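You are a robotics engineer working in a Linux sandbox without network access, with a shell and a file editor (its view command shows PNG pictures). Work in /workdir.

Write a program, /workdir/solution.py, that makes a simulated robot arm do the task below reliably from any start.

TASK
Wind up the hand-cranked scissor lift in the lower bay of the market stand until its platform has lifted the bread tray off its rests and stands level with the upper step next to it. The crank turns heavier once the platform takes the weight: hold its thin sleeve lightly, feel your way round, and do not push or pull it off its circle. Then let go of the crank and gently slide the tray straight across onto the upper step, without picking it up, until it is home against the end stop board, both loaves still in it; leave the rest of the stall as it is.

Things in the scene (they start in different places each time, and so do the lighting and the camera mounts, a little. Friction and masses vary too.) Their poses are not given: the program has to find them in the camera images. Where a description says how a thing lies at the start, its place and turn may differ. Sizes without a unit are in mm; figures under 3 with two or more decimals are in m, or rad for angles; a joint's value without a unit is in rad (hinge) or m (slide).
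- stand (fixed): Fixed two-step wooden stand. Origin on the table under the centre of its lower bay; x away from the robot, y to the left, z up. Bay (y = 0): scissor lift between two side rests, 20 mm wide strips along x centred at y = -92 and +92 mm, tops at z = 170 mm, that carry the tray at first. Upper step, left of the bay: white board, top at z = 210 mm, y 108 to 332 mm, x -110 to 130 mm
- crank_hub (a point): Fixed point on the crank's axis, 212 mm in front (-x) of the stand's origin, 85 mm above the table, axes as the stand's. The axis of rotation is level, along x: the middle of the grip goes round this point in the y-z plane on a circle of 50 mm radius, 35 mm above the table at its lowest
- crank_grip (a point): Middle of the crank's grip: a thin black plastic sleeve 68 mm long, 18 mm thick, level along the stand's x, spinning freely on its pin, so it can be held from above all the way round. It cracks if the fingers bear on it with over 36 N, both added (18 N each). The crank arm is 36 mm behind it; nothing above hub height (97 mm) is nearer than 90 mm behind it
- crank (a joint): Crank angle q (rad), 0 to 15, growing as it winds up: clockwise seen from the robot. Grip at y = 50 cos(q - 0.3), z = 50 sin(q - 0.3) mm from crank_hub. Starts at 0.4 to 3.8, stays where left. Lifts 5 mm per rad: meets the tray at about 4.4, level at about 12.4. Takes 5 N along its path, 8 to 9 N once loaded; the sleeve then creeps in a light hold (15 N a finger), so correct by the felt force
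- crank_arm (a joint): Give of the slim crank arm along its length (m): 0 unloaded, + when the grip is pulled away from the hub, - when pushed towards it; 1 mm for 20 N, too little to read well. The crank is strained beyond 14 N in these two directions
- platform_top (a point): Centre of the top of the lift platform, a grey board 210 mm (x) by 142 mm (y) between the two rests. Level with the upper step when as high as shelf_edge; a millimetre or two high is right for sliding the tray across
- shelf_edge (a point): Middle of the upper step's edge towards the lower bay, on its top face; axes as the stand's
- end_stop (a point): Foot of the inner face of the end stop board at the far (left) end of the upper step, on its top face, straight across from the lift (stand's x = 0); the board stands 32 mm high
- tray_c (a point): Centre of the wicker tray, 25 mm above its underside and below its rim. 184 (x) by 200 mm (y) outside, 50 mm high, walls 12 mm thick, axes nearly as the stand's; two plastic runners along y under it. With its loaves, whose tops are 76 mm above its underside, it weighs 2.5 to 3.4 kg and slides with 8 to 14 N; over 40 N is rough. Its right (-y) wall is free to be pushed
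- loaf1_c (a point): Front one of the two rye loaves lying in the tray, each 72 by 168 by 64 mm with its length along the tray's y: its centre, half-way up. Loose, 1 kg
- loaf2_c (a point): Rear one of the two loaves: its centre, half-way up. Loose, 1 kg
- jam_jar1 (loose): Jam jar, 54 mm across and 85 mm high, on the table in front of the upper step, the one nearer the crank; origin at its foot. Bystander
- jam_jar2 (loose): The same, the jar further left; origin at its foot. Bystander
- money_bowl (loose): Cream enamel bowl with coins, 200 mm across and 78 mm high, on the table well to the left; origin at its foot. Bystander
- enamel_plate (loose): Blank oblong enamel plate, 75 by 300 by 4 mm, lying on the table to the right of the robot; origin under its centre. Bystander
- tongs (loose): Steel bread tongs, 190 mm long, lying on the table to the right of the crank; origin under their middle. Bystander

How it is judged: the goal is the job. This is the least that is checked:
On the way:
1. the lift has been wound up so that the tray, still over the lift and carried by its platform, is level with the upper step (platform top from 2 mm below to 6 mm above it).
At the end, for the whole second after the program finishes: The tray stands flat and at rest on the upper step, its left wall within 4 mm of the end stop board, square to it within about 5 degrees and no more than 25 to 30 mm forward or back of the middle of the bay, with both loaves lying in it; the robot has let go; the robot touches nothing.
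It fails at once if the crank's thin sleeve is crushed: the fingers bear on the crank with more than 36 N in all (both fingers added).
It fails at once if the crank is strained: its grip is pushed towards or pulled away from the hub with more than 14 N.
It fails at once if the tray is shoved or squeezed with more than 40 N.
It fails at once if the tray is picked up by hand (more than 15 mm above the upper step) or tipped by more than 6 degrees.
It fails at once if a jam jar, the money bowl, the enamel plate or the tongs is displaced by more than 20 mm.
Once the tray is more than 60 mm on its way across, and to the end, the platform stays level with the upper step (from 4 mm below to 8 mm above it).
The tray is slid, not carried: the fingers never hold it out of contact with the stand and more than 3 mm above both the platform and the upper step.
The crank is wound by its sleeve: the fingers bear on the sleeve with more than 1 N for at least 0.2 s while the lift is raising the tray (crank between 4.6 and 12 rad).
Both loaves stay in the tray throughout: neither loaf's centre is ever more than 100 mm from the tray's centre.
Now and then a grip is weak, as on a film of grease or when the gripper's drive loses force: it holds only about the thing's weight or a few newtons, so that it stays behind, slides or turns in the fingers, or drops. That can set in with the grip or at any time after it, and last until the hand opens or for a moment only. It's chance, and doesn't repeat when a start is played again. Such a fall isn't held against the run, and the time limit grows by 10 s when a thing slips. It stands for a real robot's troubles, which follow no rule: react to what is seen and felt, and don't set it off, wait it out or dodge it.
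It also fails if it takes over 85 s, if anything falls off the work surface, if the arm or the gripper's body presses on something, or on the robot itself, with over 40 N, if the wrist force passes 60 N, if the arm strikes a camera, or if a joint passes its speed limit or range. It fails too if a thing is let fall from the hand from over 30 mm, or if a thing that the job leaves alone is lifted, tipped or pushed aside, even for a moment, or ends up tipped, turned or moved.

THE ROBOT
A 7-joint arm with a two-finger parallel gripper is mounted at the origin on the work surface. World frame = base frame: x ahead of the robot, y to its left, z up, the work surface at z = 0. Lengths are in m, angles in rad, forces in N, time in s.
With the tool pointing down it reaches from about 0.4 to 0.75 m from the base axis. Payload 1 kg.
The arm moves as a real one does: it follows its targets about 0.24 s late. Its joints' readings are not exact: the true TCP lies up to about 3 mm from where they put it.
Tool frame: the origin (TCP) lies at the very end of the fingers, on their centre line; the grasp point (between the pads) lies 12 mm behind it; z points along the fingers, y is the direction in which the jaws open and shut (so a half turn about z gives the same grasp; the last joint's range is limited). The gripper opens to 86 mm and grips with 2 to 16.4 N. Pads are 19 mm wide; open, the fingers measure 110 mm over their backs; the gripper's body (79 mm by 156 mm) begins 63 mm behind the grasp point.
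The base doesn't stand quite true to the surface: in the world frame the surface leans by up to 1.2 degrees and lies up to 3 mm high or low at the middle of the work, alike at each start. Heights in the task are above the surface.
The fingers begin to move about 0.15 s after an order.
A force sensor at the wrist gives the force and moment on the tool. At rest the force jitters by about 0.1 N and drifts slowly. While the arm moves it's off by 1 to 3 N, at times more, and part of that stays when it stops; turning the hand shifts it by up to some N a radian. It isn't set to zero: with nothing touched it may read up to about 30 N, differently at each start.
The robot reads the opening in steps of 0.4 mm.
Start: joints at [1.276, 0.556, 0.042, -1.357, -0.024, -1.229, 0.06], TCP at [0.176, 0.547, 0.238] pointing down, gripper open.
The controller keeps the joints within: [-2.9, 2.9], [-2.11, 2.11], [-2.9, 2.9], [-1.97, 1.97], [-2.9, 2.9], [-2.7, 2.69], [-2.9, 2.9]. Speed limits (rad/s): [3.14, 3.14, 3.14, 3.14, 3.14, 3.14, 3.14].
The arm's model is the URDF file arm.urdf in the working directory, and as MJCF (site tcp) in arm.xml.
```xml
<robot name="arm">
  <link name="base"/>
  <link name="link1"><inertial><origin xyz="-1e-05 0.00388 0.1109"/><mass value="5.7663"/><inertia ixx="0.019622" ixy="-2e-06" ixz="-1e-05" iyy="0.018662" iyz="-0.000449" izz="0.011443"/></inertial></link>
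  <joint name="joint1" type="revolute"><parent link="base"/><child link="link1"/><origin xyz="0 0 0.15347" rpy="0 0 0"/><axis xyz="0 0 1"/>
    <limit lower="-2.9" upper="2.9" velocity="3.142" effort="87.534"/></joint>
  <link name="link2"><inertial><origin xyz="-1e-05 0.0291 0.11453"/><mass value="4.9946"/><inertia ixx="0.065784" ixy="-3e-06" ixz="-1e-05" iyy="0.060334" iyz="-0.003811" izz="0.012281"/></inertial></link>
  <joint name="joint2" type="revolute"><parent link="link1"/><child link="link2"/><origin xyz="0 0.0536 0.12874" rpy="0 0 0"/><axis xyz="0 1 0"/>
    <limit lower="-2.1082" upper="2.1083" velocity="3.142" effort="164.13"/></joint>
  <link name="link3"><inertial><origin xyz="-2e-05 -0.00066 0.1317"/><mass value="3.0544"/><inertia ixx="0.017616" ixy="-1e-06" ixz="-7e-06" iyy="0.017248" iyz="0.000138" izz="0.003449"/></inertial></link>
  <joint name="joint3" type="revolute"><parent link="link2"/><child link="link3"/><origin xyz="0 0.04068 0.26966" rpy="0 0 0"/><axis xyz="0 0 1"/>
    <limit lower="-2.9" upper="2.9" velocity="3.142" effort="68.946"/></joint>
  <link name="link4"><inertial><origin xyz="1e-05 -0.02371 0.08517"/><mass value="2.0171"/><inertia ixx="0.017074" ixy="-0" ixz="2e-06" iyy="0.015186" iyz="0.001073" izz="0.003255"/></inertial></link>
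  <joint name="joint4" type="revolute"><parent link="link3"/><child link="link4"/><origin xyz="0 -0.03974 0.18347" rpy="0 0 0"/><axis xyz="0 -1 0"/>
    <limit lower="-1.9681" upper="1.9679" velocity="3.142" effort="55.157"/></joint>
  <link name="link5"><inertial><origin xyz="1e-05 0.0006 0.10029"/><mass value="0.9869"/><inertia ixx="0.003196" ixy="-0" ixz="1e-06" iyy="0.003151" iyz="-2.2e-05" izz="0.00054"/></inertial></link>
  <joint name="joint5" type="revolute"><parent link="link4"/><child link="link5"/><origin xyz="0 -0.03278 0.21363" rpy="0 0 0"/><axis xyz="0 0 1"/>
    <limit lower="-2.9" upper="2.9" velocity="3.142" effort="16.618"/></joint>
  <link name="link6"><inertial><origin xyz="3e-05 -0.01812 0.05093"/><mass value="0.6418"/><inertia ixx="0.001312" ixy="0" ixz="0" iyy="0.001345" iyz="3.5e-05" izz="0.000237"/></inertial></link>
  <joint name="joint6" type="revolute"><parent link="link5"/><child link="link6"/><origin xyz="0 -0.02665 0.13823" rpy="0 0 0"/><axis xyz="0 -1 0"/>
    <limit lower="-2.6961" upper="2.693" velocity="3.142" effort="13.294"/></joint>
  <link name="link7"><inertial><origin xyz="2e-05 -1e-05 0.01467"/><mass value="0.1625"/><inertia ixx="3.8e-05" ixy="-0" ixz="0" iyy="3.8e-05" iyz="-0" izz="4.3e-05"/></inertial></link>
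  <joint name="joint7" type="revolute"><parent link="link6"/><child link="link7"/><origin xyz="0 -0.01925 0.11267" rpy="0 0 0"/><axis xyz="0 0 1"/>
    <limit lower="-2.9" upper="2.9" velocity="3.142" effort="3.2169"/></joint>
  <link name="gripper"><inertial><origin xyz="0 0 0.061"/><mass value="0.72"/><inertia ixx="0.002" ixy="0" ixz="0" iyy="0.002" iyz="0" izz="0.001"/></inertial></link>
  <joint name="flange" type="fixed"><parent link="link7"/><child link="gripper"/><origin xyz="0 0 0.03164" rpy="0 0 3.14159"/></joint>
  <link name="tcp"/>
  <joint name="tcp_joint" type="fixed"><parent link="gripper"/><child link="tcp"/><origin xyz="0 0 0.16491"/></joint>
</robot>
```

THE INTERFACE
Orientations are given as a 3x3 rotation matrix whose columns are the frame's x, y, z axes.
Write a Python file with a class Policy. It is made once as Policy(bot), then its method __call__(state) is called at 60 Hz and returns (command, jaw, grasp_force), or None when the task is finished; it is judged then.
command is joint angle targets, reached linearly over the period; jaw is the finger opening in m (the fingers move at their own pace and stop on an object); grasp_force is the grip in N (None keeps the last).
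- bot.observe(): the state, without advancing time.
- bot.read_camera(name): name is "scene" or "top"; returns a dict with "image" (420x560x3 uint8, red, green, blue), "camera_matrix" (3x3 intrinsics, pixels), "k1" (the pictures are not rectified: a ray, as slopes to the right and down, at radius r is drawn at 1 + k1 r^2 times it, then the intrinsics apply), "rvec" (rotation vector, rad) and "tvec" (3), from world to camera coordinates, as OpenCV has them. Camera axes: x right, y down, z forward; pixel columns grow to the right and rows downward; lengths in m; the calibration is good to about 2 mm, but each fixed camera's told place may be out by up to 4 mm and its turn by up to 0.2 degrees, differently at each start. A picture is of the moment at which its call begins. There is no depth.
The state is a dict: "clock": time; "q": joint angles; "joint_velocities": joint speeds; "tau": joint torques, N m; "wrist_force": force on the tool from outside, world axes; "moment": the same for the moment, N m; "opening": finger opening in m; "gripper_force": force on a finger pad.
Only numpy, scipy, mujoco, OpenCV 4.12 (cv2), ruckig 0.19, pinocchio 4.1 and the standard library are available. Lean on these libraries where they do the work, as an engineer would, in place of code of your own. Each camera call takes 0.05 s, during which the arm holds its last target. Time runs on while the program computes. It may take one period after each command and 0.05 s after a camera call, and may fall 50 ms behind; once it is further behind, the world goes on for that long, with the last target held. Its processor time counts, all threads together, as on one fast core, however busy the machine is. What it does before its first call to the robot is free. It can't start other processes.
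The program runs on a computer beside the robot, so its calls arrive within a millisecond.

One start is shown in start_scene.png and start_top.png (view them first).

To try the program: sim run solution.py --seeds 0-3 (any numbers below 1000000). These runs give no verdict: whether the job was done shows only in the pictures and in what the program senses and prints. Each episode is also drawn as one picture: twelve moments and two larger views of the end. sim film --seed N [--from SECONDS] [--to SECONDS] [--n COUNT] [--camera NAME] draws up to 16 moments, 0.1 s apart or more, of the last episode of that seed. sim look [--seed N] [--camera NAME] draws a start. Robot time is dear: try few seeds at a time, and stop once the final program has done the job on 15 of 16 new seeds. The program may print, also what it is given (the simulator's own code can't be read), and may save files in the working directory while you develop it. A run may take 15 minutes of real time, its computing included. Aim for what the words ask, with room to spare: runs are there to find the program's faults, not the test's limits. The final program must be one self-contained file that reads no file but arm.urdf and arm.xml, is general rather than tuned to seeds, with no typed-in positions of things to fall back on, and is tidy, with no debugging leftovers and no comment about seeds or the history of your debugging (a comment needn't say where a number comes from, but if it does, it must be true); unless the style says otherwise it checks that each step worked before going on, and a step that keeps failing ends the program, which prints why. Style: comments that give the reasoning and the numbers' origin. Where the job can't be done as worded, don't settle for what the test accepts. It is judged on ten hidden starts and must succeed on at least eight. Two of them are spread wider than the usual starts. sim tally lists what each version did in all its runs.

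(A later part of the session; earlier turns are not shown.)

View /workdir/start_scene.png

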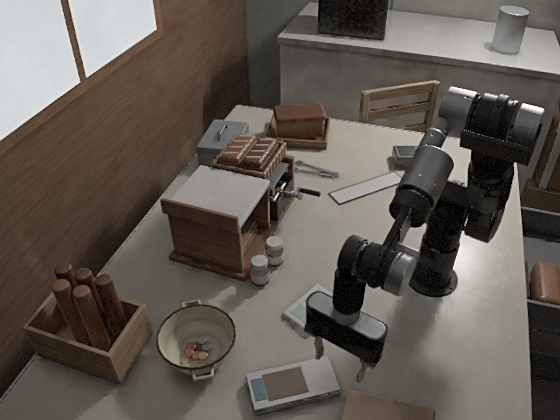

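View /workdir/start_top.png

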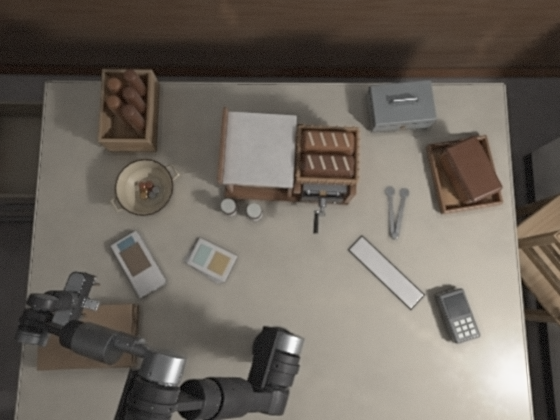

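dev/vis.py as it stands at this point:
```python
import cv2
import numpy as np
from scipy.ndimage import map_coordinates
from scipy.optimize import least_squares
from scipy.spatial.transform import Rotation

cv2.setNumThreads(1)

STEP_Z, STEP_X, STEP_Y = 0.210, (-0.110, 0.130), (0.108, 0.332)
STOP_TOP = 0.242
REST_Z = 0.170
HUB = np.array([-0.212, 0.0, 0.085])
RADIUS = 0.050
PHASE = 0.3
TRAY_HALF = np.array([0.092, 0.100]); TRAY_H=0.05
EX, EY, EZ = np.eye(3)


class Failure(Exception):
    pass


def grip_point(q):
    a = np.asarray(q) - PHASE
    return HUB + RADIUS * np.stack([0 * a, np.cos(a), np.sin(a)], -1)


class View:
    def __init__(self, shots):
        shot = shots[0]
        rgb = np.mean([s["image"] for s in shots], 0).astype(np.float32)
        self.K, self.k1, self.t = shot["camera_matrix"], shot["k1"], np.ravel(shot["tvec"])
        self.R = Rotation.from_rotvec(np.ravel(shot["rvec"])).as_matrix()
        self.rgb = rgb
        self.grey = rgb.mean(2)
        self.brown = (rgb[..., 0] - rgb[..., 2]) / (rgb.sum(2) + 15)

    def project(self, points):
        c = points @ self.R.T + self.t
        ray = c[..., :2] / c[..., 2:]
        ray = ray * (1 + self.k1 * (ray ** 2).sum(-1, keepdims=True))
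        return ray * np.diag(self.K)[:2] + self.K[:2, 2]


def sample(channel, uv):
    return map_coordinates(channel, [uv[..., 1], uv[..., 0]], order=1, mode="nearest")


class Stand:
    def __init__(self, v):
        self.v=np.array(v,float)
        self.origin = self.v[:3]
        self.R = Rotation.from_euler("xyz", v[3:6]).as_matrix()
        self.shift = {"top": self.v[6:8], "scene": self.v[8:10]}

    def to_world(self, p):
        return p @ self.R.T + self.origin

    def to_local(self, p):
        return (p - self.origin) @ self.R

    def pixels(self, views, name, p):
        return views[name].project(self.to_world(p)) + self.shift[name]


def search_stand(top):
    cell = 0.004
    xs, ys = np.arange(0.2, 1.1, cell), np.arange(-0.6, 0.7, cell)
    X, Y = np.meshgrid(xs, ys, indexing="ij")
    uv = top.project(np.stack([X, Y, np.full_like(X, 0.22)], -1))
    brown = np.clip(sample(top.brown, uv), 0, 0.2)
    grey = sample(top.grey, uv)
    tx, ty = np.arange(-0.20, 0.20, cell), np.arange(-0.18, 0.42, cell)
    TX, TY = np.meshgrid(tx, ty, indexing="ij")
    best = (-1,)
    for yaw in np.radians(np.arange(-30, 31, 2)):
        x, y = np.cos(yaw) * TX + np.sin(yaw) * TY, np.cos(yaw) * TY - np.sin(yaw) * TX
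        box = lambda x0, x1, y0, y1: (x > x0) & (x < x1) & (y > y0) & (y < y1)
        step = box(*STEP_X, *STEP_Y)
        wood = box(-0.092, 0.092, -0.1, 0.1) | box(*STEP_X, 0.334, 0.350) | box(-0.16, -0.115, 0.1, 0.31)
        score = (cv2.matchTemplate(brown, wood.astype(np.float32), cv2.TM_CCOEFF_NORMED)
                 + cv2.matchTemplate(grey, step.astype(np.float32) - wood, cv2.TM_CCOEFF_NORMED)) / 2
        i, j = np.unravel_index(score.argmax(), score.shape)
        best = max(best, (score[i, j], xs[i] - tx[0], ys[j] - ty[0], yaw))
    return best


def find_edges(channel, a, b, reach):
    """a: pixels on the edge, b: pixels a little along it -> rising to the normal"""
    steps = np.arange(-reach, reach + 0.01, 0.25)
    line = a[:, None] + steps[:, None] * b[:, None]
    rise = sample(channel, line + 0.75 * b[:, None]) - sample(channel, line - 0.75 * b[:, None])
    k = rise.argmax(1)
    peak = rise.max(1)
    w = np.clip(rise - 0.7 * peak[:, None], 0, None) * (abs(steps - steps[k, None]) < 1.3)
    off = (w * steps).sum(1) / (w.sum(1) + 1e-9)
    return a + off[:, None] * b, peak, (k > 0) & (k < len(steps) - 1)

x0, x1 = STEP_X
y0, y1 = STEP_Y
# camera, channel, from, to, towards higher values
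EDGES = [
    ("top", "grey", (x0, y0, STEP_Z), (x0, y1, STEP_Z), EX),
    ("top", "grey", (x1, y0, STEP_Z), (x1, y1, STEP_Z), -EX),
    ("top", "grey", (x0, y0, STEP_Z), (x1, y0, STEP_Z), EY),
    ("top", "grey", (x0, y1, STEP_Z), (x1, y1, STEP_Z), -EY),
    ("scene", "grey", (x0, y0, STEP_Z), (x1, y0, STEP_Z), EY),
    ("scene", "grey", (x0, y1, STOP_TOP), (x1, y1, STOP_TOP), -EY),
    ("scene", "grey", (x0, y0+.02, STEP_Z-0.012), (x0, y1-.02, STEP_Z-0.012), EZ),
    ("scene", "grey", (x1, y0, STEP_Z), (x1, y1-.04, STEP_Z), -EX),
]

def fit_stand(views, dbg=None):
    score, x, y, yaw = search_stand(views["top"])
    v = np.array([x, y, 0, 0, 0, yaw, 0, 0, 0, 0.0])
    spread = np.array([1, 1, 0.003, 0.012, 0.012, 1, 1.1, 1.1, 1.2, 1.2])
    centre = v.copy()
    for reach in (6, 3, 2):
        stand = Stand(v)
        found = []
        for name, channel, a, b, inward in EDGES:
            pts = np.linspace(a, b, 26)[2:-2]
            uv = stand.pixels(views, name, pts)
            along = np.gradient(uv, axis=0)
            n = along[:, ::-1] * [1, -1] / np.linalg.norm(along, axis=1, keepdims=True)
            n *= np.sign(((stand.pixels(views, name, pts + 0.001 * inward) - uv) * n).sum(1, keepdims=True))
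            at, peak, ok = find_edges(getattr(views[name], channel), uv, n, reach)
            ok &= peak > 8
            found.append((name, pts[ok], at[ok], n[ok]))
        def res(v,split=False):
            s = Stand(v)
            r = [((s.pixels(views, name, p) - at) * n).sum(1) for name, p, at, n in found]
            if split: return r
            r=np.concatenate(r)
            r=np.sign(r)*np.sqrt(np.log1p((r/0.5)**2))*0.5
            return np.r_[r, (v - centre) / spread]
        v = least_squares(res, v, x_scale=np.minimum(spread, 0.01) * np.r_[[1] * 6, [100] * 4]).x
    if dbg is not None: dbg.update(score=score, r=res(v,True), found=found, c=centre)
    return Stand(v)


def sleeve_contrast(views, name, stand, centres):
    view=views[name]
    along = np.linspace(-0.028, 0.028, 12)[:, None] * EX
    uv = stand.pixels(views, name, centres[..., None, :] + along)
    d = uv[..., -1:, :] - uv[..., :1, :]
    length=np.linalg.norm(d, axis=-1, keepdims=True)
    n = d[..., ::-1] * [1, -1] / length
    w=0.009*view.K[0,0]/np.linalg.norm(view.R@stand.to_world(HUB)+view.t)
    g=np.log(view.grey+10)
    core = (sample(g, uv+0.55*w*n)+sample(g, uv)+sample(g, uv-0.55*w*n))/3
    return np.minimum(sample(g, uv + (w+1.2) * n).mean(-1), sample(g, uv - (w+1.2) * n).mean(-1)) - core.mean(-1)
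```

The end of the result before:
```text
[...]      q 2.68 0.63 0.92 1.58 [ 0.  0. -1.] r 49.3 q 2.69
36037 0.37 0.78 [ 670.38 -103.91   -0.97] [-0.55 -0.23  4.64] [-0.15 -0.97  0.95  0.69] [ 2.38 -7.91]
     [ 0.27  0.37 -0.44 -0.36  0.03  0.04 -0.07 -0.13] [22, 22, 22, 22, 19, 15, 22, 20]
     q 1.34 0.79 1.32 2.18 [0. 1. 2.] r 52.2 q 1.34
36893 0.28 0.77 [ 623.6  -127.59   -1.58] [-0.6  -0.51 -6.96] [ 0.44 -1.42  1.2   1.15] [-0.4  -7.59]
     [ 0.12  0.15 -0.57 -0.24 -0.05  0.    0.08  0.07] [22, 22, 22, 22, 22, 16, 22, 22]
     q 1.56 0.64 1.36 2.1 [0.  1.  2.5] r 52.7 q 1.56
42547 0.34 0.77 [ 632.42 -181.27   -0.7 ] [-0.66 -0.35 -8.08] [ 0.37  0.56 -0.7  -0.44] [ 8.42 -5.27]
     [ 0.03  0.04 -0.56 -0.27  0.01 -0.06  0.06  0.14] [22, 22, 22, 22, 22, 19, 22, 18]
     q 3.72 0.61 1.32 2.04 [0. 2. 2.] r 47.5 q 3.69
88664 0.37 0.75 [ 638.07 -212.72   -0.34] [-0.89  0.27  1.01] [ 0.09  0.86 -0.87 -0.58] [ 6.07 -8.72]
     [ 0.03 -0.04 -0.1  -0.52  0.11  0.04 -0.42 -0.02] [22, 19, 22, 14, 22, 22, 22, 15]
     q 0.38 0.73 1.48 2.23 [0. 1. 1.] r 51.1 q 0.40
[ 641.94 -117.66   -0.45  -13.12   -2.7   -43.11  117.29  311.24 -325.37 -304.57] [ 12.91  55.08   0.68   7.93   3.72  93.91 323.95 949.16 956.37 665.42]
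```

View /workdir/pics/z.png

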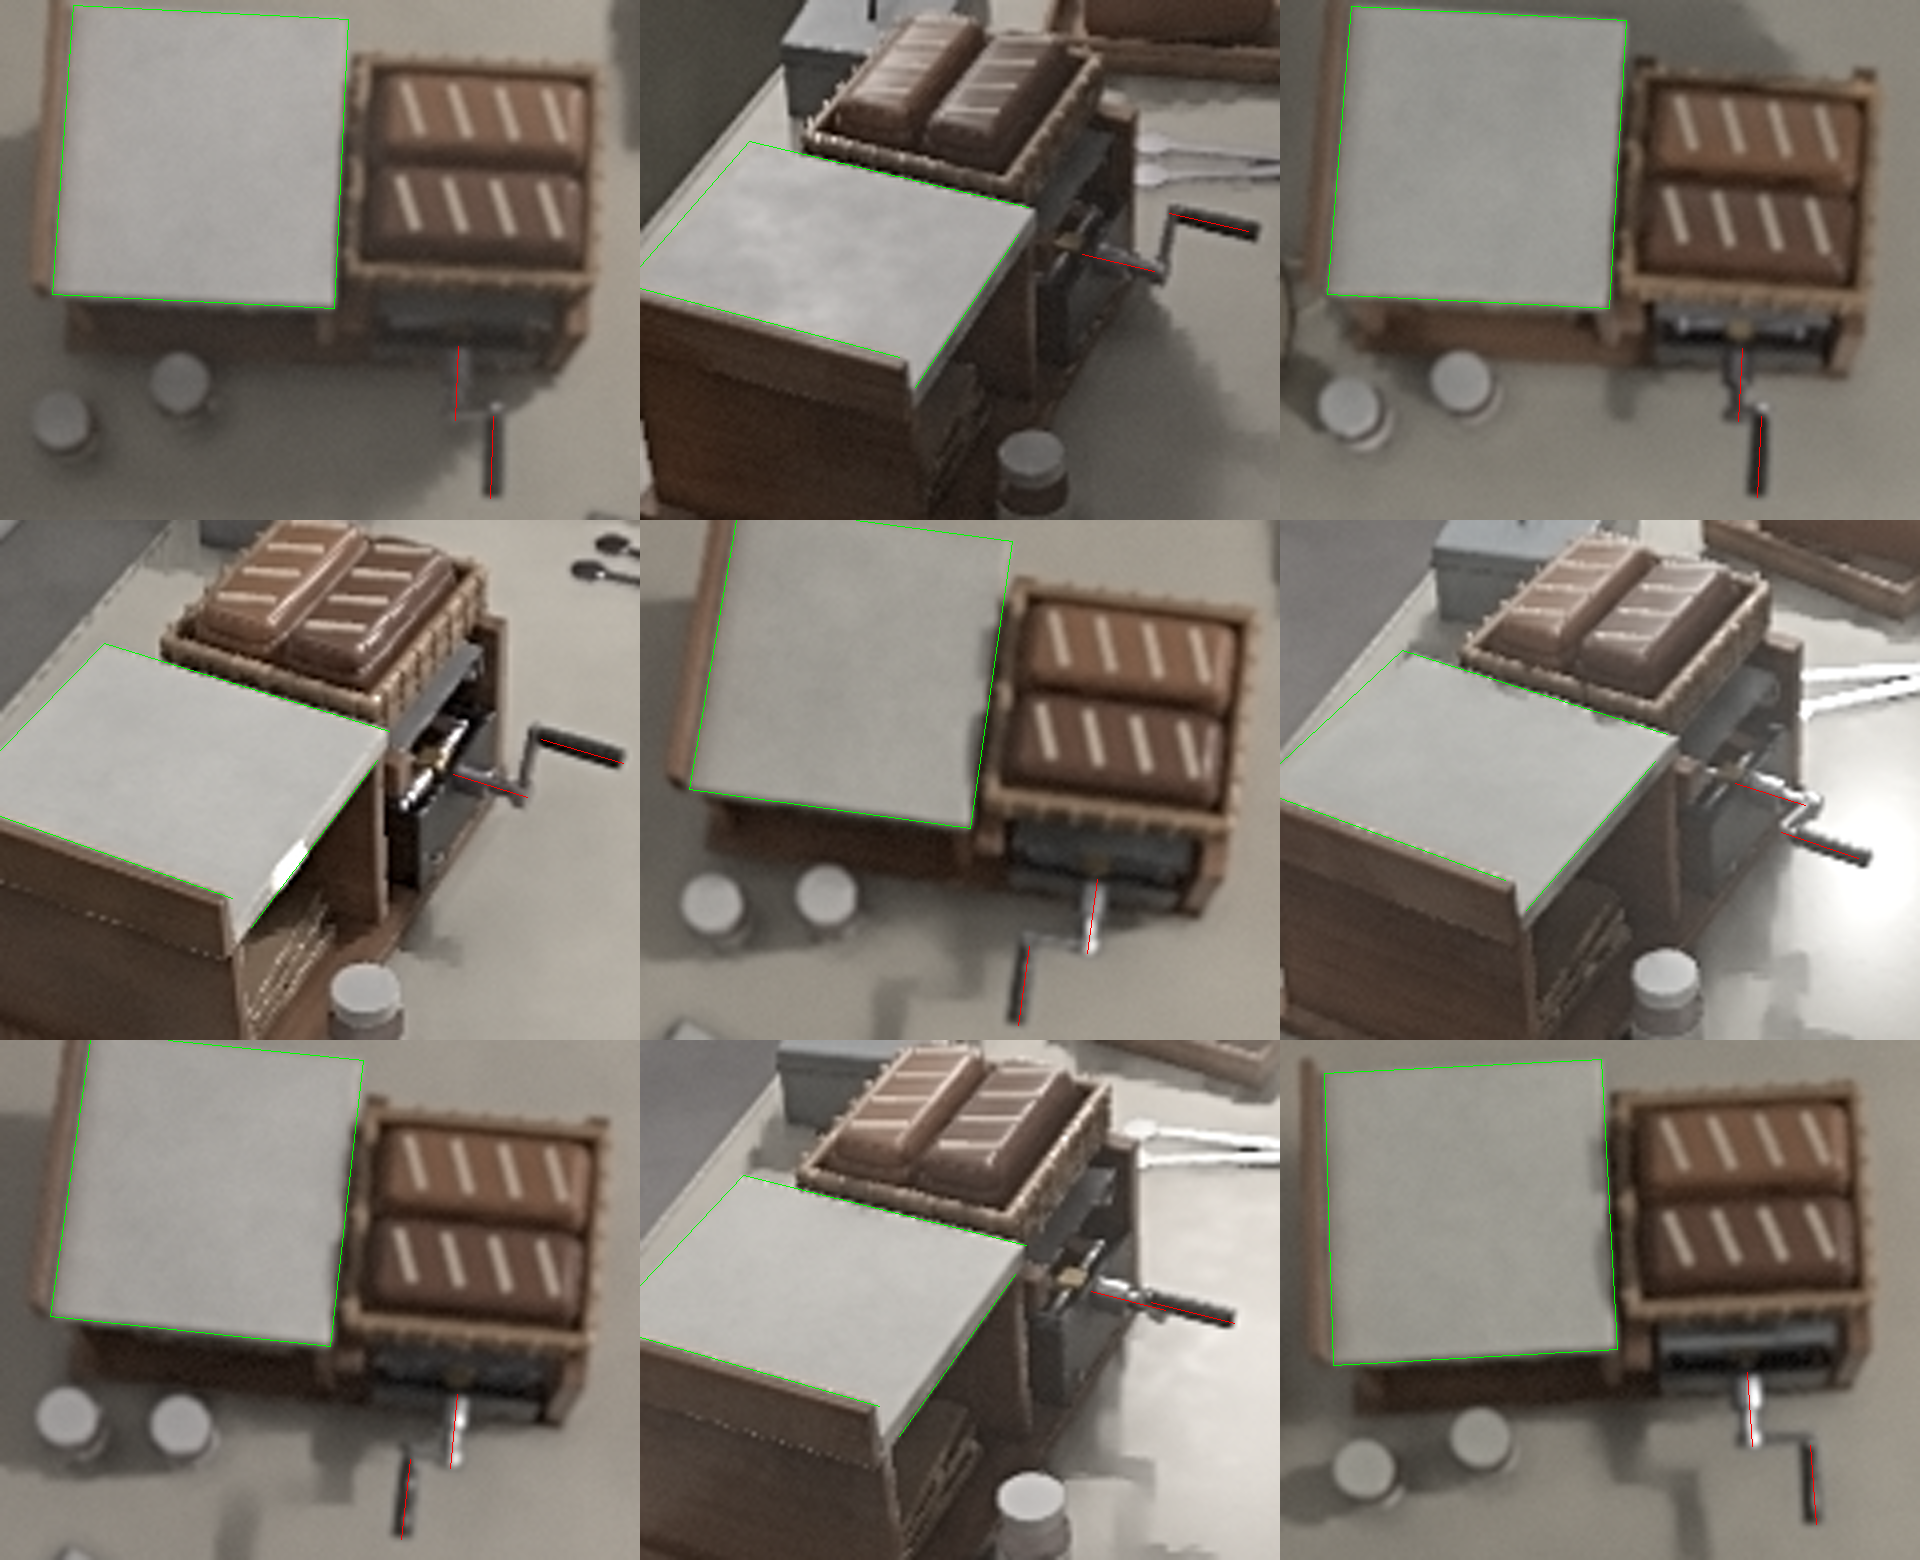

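```bash
cd /workdir; cat > dev/reach.py <<'E'
import mujoco,numpy as np
from scipy.optimize import minimize
from scipy.spatial.transform import Rotation as Ro
np.set_printoptions(precision=3,suppress=True,linewidth=200)
m=mujoco.MjModel.from_xml_path('arm.xml');d=mujoco.MjData(m)
def fk(q):
    d.qpos[:]=q;mujoco.mj_kinematics(m,d);return d.site_xpos[0].copy(),d.site_xmat[0].reshape(3,3).copy()
q0=np.array([1.276,0.556,0.042,-1.357,-0.024,-1.229,0.06]);print(fk(q0))
Rd=np.diag([1.,-1,-1])
for z in (0.02,0.07,0.12):
  for q3 in (0,.3,-.3,.6,-.6,1,-1,1.4,-1.4):
    def con(q):
        p,R=fk(q);return np.r_[p[1],p[2]-z,Ro.from_matrix(R@Rd.T).as_rotvec(),q[2]-q3]
    b=[tuple(r) for r in m.jnt_range];b[3]=(-1.94,0)
    r=minimize(lambda q:fk(q)[0][0],[0,.6,q3,-1.8,0,-.8,0],constraints={'type':'eq','fun':con},bounds=b,method='SLSQP')
    print(z,q3,r.fun.round(4),r.x,r.success)
E
python dev/reach.py
```

```text
(array([0.176, 0.547, 0.238]), array([[ 0.306,  0.952,  0.   ],
       [ 0.952, -0.306, -0.   ],
       [ 0.   ,  0.   , -1.   ]]))
0.02 0 0.4609 [ 0.052  0.681  0.    -1.94  -0.    -0.521  0.052] True
0.02 0.3 0.4951 [-0.167  0.671  0.3   -1.94  -0.342 -0.579  0.36 ] True
0.02 -0.3 0.4247 [ 0.263  0.733 -0.3   -1.94   0.404 -0.527 -0.317] True
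0.02 0.6 0.5241 [-0.379  0.704  0.6   -1.94  -0.614 -0.687  0.6  ] True
0.02 -0.6 0.3934 [ 0.448  0.839 -0.6   -1.94   0.807 -0.62  -0.686] True
0.02 1 0.5536 [-0.631  0.823  1.    -1.94  -0.898 -0.909  0.84 ] True
0.02 -1 0.3675 [ 0.628  1.092 -1.    -1.94   1.24  -0.91  -1.055] True
0.02 1.4 0.5718 [-0.817  1.064  1.4   -1.94  -1.137 -1.252  1.008] True
0.02 -1.4 -0.2438 [ 2.9    1.581 -1.4   -1.94   1.309 -1.995  0.81 ] False
0.07 0 0.453 [ 0.053  0.571  0.    -1.94  -0.    -0.63   0.053] True
0.07 0.3 0.4843 [-0.168  0.563  0.3   -1.94  -0.255 -0.675  0.289] True
0.07 -0.3 0.4207 [ 0.271  0.617 -0.3   -1.94   0.296 -0.627 -0.218] True
0.07 0.6 0.5126 [-0.38   0.591  0.6   -1.94  -0.477 -0.754  0.497] True
0.07 -0.6 0.3907 [ 0.468  0.711 -0.6   -1.94   0.624 -0.683 -0.52 ] True
0.07 1 0.5432 [-0.635  0.697  1.    -1.94  -0.742 -0.927  0.741] True
0.07 -1 0.362 [ 0.658  0.944 -1.    -1.94   1.052 -0.902 -0.909] True
0.07 1.4 0.5633 [-0.827  0.918  1.4   -1.94  -0.987 -1.218  0.948] True
0.07 -1.4 -0.2447 [ 2.9    1.328 -1.4   -1.94   1.084 -2.056  0.874] False
0.12 0 0.4394 [ 0.055  0.459  0.    -1.94   0.    -0.743  0.055] True
0.12 0.3 0.4687 [-0.171  0.452  0.3   -1.94  -0.185 -0.776  0.233] True
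0.12 -0.3 0.4096 [ 0.282  0.498 -0.3   -1.94   0.212 -0.734 -0.143] True
0.12 0.6 0.4961 [-0.388  0.476  0.6   -1.94  -0.358 -0.832  0.405] True
0.12 -0.6 0.3814 [ 0.493  0.58  -0.6   -1.94   0.464 -0.762 -0.374] True
0.12 1 0.5272 [-0.648  0.567  1.    -1.94  -0.586 -0.958  0.636] True
0.12 -1 0.351 [ 0.702  0.79  -1.    -1.94   0.857 -0.912 -0.744] True
0.12 1.4 0.5492 [-0.848  0.765  1.4   -1.94  -0.826 -1.192  0.869] True
0.12 -1.4 -0.2124 [ 2.9    1.08  -1.4   -1.94   0.834 -2.12   0.936] False
```

```bash
cd /workdir; python - <<'E'
s=open('dev/vis.py').read()
s=s.replace("self.grey = rgb.mean(2)","self.grey = rgb.mean(2)\n        self.light = ((rgb/255)**2.2).mean(2)*400")
s=s.replace('"grey", (','"light", (').replace("peak > 8","peak > 5")
open('dev/vis.py','w').write(s)
E
python dev/tv.py | cut -c1-150
cat > dev/e1_body.py <<'E'

import mujoco, pickle, zlib
DT=1/60
class Arm:
    def __init__(s):
        s.m=mujoco.MjModel.from_xml_path('arm.xml'); s.d=mujoco.MjData(s.m)
    def fk(s,q):
        s.d.qpos[:]=q; mujoco.mj_kinematics(s.m,s.d)
        return s.d.site_xpos[0].copy(), s.d.site_xmat[0].reshape(3,3).copy()
    def ik(s,p,R,q,swing,n=3):
        q=q.copy(); q[2]=swing; J=np.zeros((6,7)); f=[0,1,3,4,5,6]
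        for _ in range(n):
            p0,R0=s.fk(q); mujoco.mj_comPos(s.m,s.d); mujoco.mj_jacSite(s.m,s.d,J[:3],J[3:],0)
            e=np.r_[p-p0,Rotation.from_matrix(R@R0.T).as_rotvec()]
            dq=np.linalg.solve(J[:,f],e); q[f]+=dq/max(1,abs(dq).max()/.3)
        return q
def ease(u): return u**3*(10-15*u+6*u*u)
class Policy:
    def __init__(s,bot):
        s.bot=bot; s.arm=Arm(); s.g=s.run(); s.log=[]; s.jaw=.05; s.force=2.5; s.ph=0; s.x=np.zeros(4)
    def __call__(s,st):
        s.st=st
        try: next(s.g)
        except StopIteration:
            pickle.dump((s.log,s.stand.v,s.q0),open(f'/workdir/data/e1.pkl','wb')); return None
        s.log.append(dict(st,cmd=s.q.copy(),ph=s.ph,jaw=s.jaw,gf=s.force,x=s.x.copy()))
        return s.q,s.jaw,s.force
    def wait(s,T):
        for i in range(int(T*60)): yield
    def put(s,p):
        s.p=p.copy(); s.q=s.arm.ik(s.stand.to_world(p),s.R,s.q,-.9)
    def line(s,p,T):
        a=s.p.copy(); n=int(T*60)
        for i in range(n):
            s.put(a+(p-a)*ease((i+1)/n)); yield
    def F(s): return (s.st['wrist_force']-s.f0)@s.stand.R
    def tare(s):
        f=[]
        for i in range(15): f.append(s.st['wrist_force']); yield
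        s.f0=np.mean(f,0)
    def run(s):
        s.q=s.st['q'].copy()
        views={n:View([s.bot.read_camera(n)]) for n in ('top','scene')}
        s.stand=S=fit_stand(views)
        qs=np.arange(0.2,4,.01); s.q0=q=qs[sum(sleeve_contrast(views,n,S,grip_point(qs)) for n in views).argmax()]
        print(S.v,q)
        s.R=S.R@np.diag([1.,-1,-1])
        off=np.array([-.012,0,-.013]); g=grip_point(q)+off
        s.p=np.array([g[0],g[1],.30])
        qh=s.arm.ik(S.to_world(s.p),s.R,np.array([.5,.4,-.9,-1.5,.3,-1.2,-.3]),-.9,30); qa=s.q
        for i in range(120): s.q=qa+(qh-qa)*ease((i+1)/120); yield
        s.ph=1
        yield from s.line(g+[0,0,.15],1); yield from s.wait(.6); yield from s.tare()
        # free circle to see the sensor's errors
        s.ph=2
        c=s.p.copy()
        for i in range(600):
            a=i/600*2*np.pi; s.put(c+.03*np.array([0,np.sin(a),1-np.cos(a)])); yield
        s.ph=3
        yield from s.line(g,2); yield from s.wait(.6); yield from s.tare()
        s.ph=4
        for i in range(200):
            s.jaw=max(0.0,s.jaw-.025*DT)
            f=s.F()[1]; s.put(s.p+EY*np.sign(f)*max(abs(f)-.4,0)*.0008*DT); yield
        s.ph=5
        for i in range(90):
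            s.force=min(14,s.force+.25)
            f=s.F(); s.put(s.p+f*[0,1,1]*.0002*DT); yield
        s.ph=6
        a=q-PHASE; rad=np.array([0,np.cos(a),np.sin(a)]); p0=s.p.copy()
        for d in (.0003,0,-.0003,0):
            s.put(p0+d*rad); yield from s.wait(.7)
        s.ph=7
        w=0
        while q<12.7:
            a=q-PHASE; rad=np.array([0,np.cos(a),np.sin(a)]); tan=np.array([0,-np.sin(a),np.cos(a)])
            f=s.F(); fr=f@rad
            w=min(w+.3*DT,.3*np.clip(1.6-abs(fr)/5,0,1))
            s.put(s.p+tan*w*RADIUS*DT+rad*fr*.0002*DT+EX*f[0]*.0001*DT)
            q+=w*DT-fr*.004*DT*w/.3
            s.x=np.array([q,w,fr,f@tan])
            if s.st['opening']<.012 or s.st['clock']>75: print('lost');break
            yield
        s.ph=8
        yield from s.wait(1)
        s.jaw=.045
        yield from s.wait(1.5)
        yield from s.line(s.p+[0,0,.1],1.5); yield from s.wait(.6)
E
cat dev/vis.py dev/e1_body.py > dev/e1.py; sim run dev/e1.py --seeds 3; python -c "import matplotlib"
```

```text
11475 0.49 0.74 [ 647.34 -133.12   -1.43] [-0.74  0.14 -2.09] [ 0.    0.72 -0.57 -0.57] [ 3.34 -5.12]
     [-0.05 -0.09 -0.6  -0.25  0.03 -0.01  9.    0.17] [22, 22, 22, 22, 22, 15, 0, 14]
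     q 2.44 0.5 1.11 1.64 [ 0.  -1.  -1.5] r 49.3 q 2.47
21543 0.31 0.77 [645.54 -23.97  -1.04] [-0.68 -0.14 -3.74] [ 0.    0.42 -0.38 -0.33] [ 5.54 -3.97]
     [ 0.09  0.09 -0.6  -0.32  0.02  0.04 -0.08  0.02] [22, 22, 22, 22, 22, 22, 22, 22]
     q 2.26 0.77 1.3 2.16 [0.  1.5 3. ] r 52.3 q 2.21
25299 0.28 0.72 [ 631.32 -107.2    -1.21] [-0.37  0.1  -8.31] [-0.23 -0.08  0.38 -0.5 ] [ 3.32 -7.2 ]
     [-0.27 -0.25 -1.24 -0.11  0.04 -0.06  0.07  0.97] [22, 21, 18, 22, 20, 20, 22, 9]
     q 0.48 0.24 0.75 1.25 [0.  4.5 5. ] r 55.5 q 0.55
25323 0.31 0.76 [634.05 -88.38  -1.71] [-0.6   0.11 -4.83] [ 0.12  0.96 -0.71 -0.48] [10.05 -8.38]
     [-0.16 -0.18 -1.19 -0.21  0.02  0.01  0.03  1.25] [22, 22, 19, 22, 20, 22, 22, 5]
     q 1.08 0.6 0.86 1.46 [0. 0. 1.] r 50.7 q 1.09
25993 0.36 0.76 [638.86 -36.78  -1.35] [-0.85  0.51  4.5 ] [-0.85  0.73 -0.14 -0.9 ] [ 2.86 -8.78]
     [-0.05 -0.06 -0.51 -0.35  0.08  0.01 -1.27 -0.17] [22, 22, 22, 22, 22, 22, 22, 22]
     q 3.54 0.55 0.91 1.49 [0.  1.  0.5] r 49.0 q 3.53
28551 0.29 0.75 [ 659.38 -185.05   -1.57] [-0.75  0.62 -6.45] [-0.27  1.69 -1.42 -1.07] [11.38 -9.05]
     [-0.04 -0.08 -0.69 -0.34  0.    0.06 -0.16 -0.7 ] [22, 22, 22, 22, 22, 22, 22, 22]
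     q 1.12 0.54 0.65 1.19 [ 0.   0.  -0.5] r 49.6 q 1.11
29575 0.37 0.81 [644.7  -85.37  -2.07] [-0.13  0.38  7.47] [-0.88  0.65 -0.06 -0.35] [ 8.7  -5.37]
     [ 0.06  0.07 -0.62 -0.46 -0.   -0.03 -0.42 -0.22] [22, 22, 22, 22, 22, 22, 22, 22]
     q 2.92 0.72 1.09 1.81 [0. 0. 0.] r 50.0 q 2.92
30471 0.37 0.76 [ 638.63 -129.48   -2.42] [-0.67  0.59 -7.57] [ 0.26  1.9  -1.67 -0.37] [ 6.63 -5.48]
     [-0.05 -0.13 -1.16 -0.26  0.01  0.   -0.1  -1.5 ] [22, 22, 20, 22, 21, 21, 22, 16]
     q 2.7 0.63 0.82 1.55 [ 0.   0.  -2.5] r 48.3 q 2.74
36037 0.41 0.78 [ 670.56 -104.64   -1.77] [-0.51 -0.06  4.61] [-0.29 -0.87  0.97  0.73] [ 2.56 -8.64]
     [ 0.15  0.17 -0.9  -0.37  0.02 -0.02 -0.07 -0.15] [22, 22, 22, 22, 20, 22, 22, 22]
     q 1.34 0.78 1.33 2.18 [0.  1.  1.5] r 51.8 q 1.34
36893 0.33 0.77 [ 624.91 -128.31   -2.61] [-0.5   0.38 -7.3 ] [ 0.04 -0.08  0.32  0.91] [ 0.91 -8.31]
     [ 0.03  0.04 -1.03 -0.19 -0.03 -0.04 -0.12 -1.68] [22, 22, 17, 22, 21, 22, 22, 19]
     q 1.56 0.69 1.34 2.04 [ 0.   0.  -0.5] r 49.5 q 1.56
42547 0.36 0.77 [ 633.08 -181.91   -1.82] [-0.56 -0.08 -7.98] [ 0.25  0.66 -0.6  -0.37] [ 9.08 -5.91]
     [-0.16 -0.15 -1.21 -0.24 -0.01  0.02  0.07  0.13] [22, 22, 21, 22, 22, 21, 22, 18]
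     q 3.74 0.59 1.3 2.05 [0.  2.5 3. ] r 46.8 q 3.69
88664 0.46 0.75 [ 637.86 -213.92   -2.54] [-0.79  0.88  0.75] [-0.5   1.29 -0.75 -0.73] [ 5.86 -9.92]
     [-0.04 -0.13 -0.35 -0.85  0.08  0.04 -0.27 -0.23] [22, 22, 22, 22, 22, 22, 22, 21]
     q 0.36 0.72 1.48 2.22 [ 0. -1. -1.] r 49.0 q 0.34
[ 642.19 -118.18   -1.79  -10.41    4.99  -44.97 -195.06  664.2  -385.59 -336.29] [ 12.09  54.71   0.5    3.35   5.38  93.54 371.19 742.09 714.13 562.
seed 3: ran (81.12 s, 0.28 s of it while the program computed)
  peaks (forces smoothed over 0.04 s; joint_speed as a share of its limit): {'wrist_N': 13.9, 'joint_speed': 0.3}
  printed:
    [ 0.63721798 -0.21318821 -0.00196112 -0.01344921  0.01598808  0.012156
     -0.46444979  1.23888658 -0.75800076 -0.68877692] 0.36000000000000015
    lost
seed 3 drawn, picture: /workdir/pics/film_13_3.png
1 run
Traceback (most recent call last):
  File "<string>", line 1, in <module>
    import matplotlib
ModuleNotFoundError: No module named 'matplotlib'
```

```bash
cd /workdir; cat > dev/plot.py <<'E'
import cv2,numpy as np
COL=[(200,0,0),(0,140,0),(0,0,220),(0,140,200),(160,0,160),(90,90,90)]
def plot(t,panels,fn='pics/p.png',W=1800,H=230):
    out=[]
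    for title,Y in panels:
        Y=np.asarray(Y,float).reshape(len(t),-1); im=np.full((H,W,3),255,np.uint8)
        lo,hi=np.nanmin(Y),np.nanmax(Y); pad=(hi-lo)*.05+1e-9; lo-=pad;hi+=pad
        X=lambda x:(60+(x-t[0])/(t[-1]-t[0])*(W-70)); Z=lambda y:(H-15-(y-lo)/(hi-lo)*(H-20))
        def ticks(a,b,n):
            s=10**np.floor(np.log10((b-a)/n)); s*=[k for k in (1,2,5,10) if (b-a)/(s*k)<=n][0]; return np.arange(np.ceil(a/s)*s,b,s)
        for y in ticks(lo,hi,9):
            cv2.line(im,(60,int(Z(y))),(W,int(Z(y))),(220,)*3); cv2.putText(im,'%.4g'%round(y,8),(2,int(Z(y))+4),0,.42,(0,0,0))
        for x in ticks(t[0],t[-1],25):
            cv2.line(im,(int(X(x)),0),(int(X(x)),H-15),(220,)*3); cv2.putText(im,'%.4g'%x,(int(X(x))-8,H-2),0,.42,(0,0,0))
        for k in range(Y.shape[1]):
            ok=np.isfinite(Y[:,k]); cv2.polylines(im,[np.stack([X(t[ok]),Z(Y[ok,k])],1).astype(np.int32)],False,COL[k%6],1,cv2.LINE_AA)
        cv2.putText(im,title,(70,16),0,.55,(0,0,0)); out.append(im)
    cv2.imwrite(fn,np.vstack(out))
E
cat > dev/a1.py <<'E'
import sys; sys.path.insert(0,'dev')
from e1 import *; from plot import plot
L,v,q0=pickle.load(open('data/e1.pkl','rb')); S=Stand(v); A=Arm()
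g=lambda k:np.array([l[k] for l in L])
t=g('clock'); P=S.to_local(np.array([A.fk(q)[0] for q in g('q')])); C=S.to_local(np.array([A.fk(q)[0] for q in g('cmd')]))
ph=g('ph'); F=g('wrist_force')@S.R; F-=F[np.where(ph==4)[0][0]]
m=(t>float(sys.argv[1]))&(t<float(sys.argv[2]))
Cd=np.stack([np.interp(t-.24,t,c) for c in C.T],1)
plot(t[m],[(n,y[m]) for n,y in [('P-hub (b,g,r)',(P-HUB)*1e3),('P-Cdelayed',(P-Cd)*1e3),('F',F),('open,jaw,gf',np.c_[g('opening')*1e3,g('jaw')*1e3,g('gripper_force'),ph]),('q,w,fr,ft',g('x')),('r',np.clip(np.linalg.norm((P-HUB+[0,0,.013])[:,1:],axis=1)*1e3,40,60))]])
E
python dev/a1.py 2.5 90
```

View /workdir/pics/p.png

View /workdir/pics/film_13_3.png

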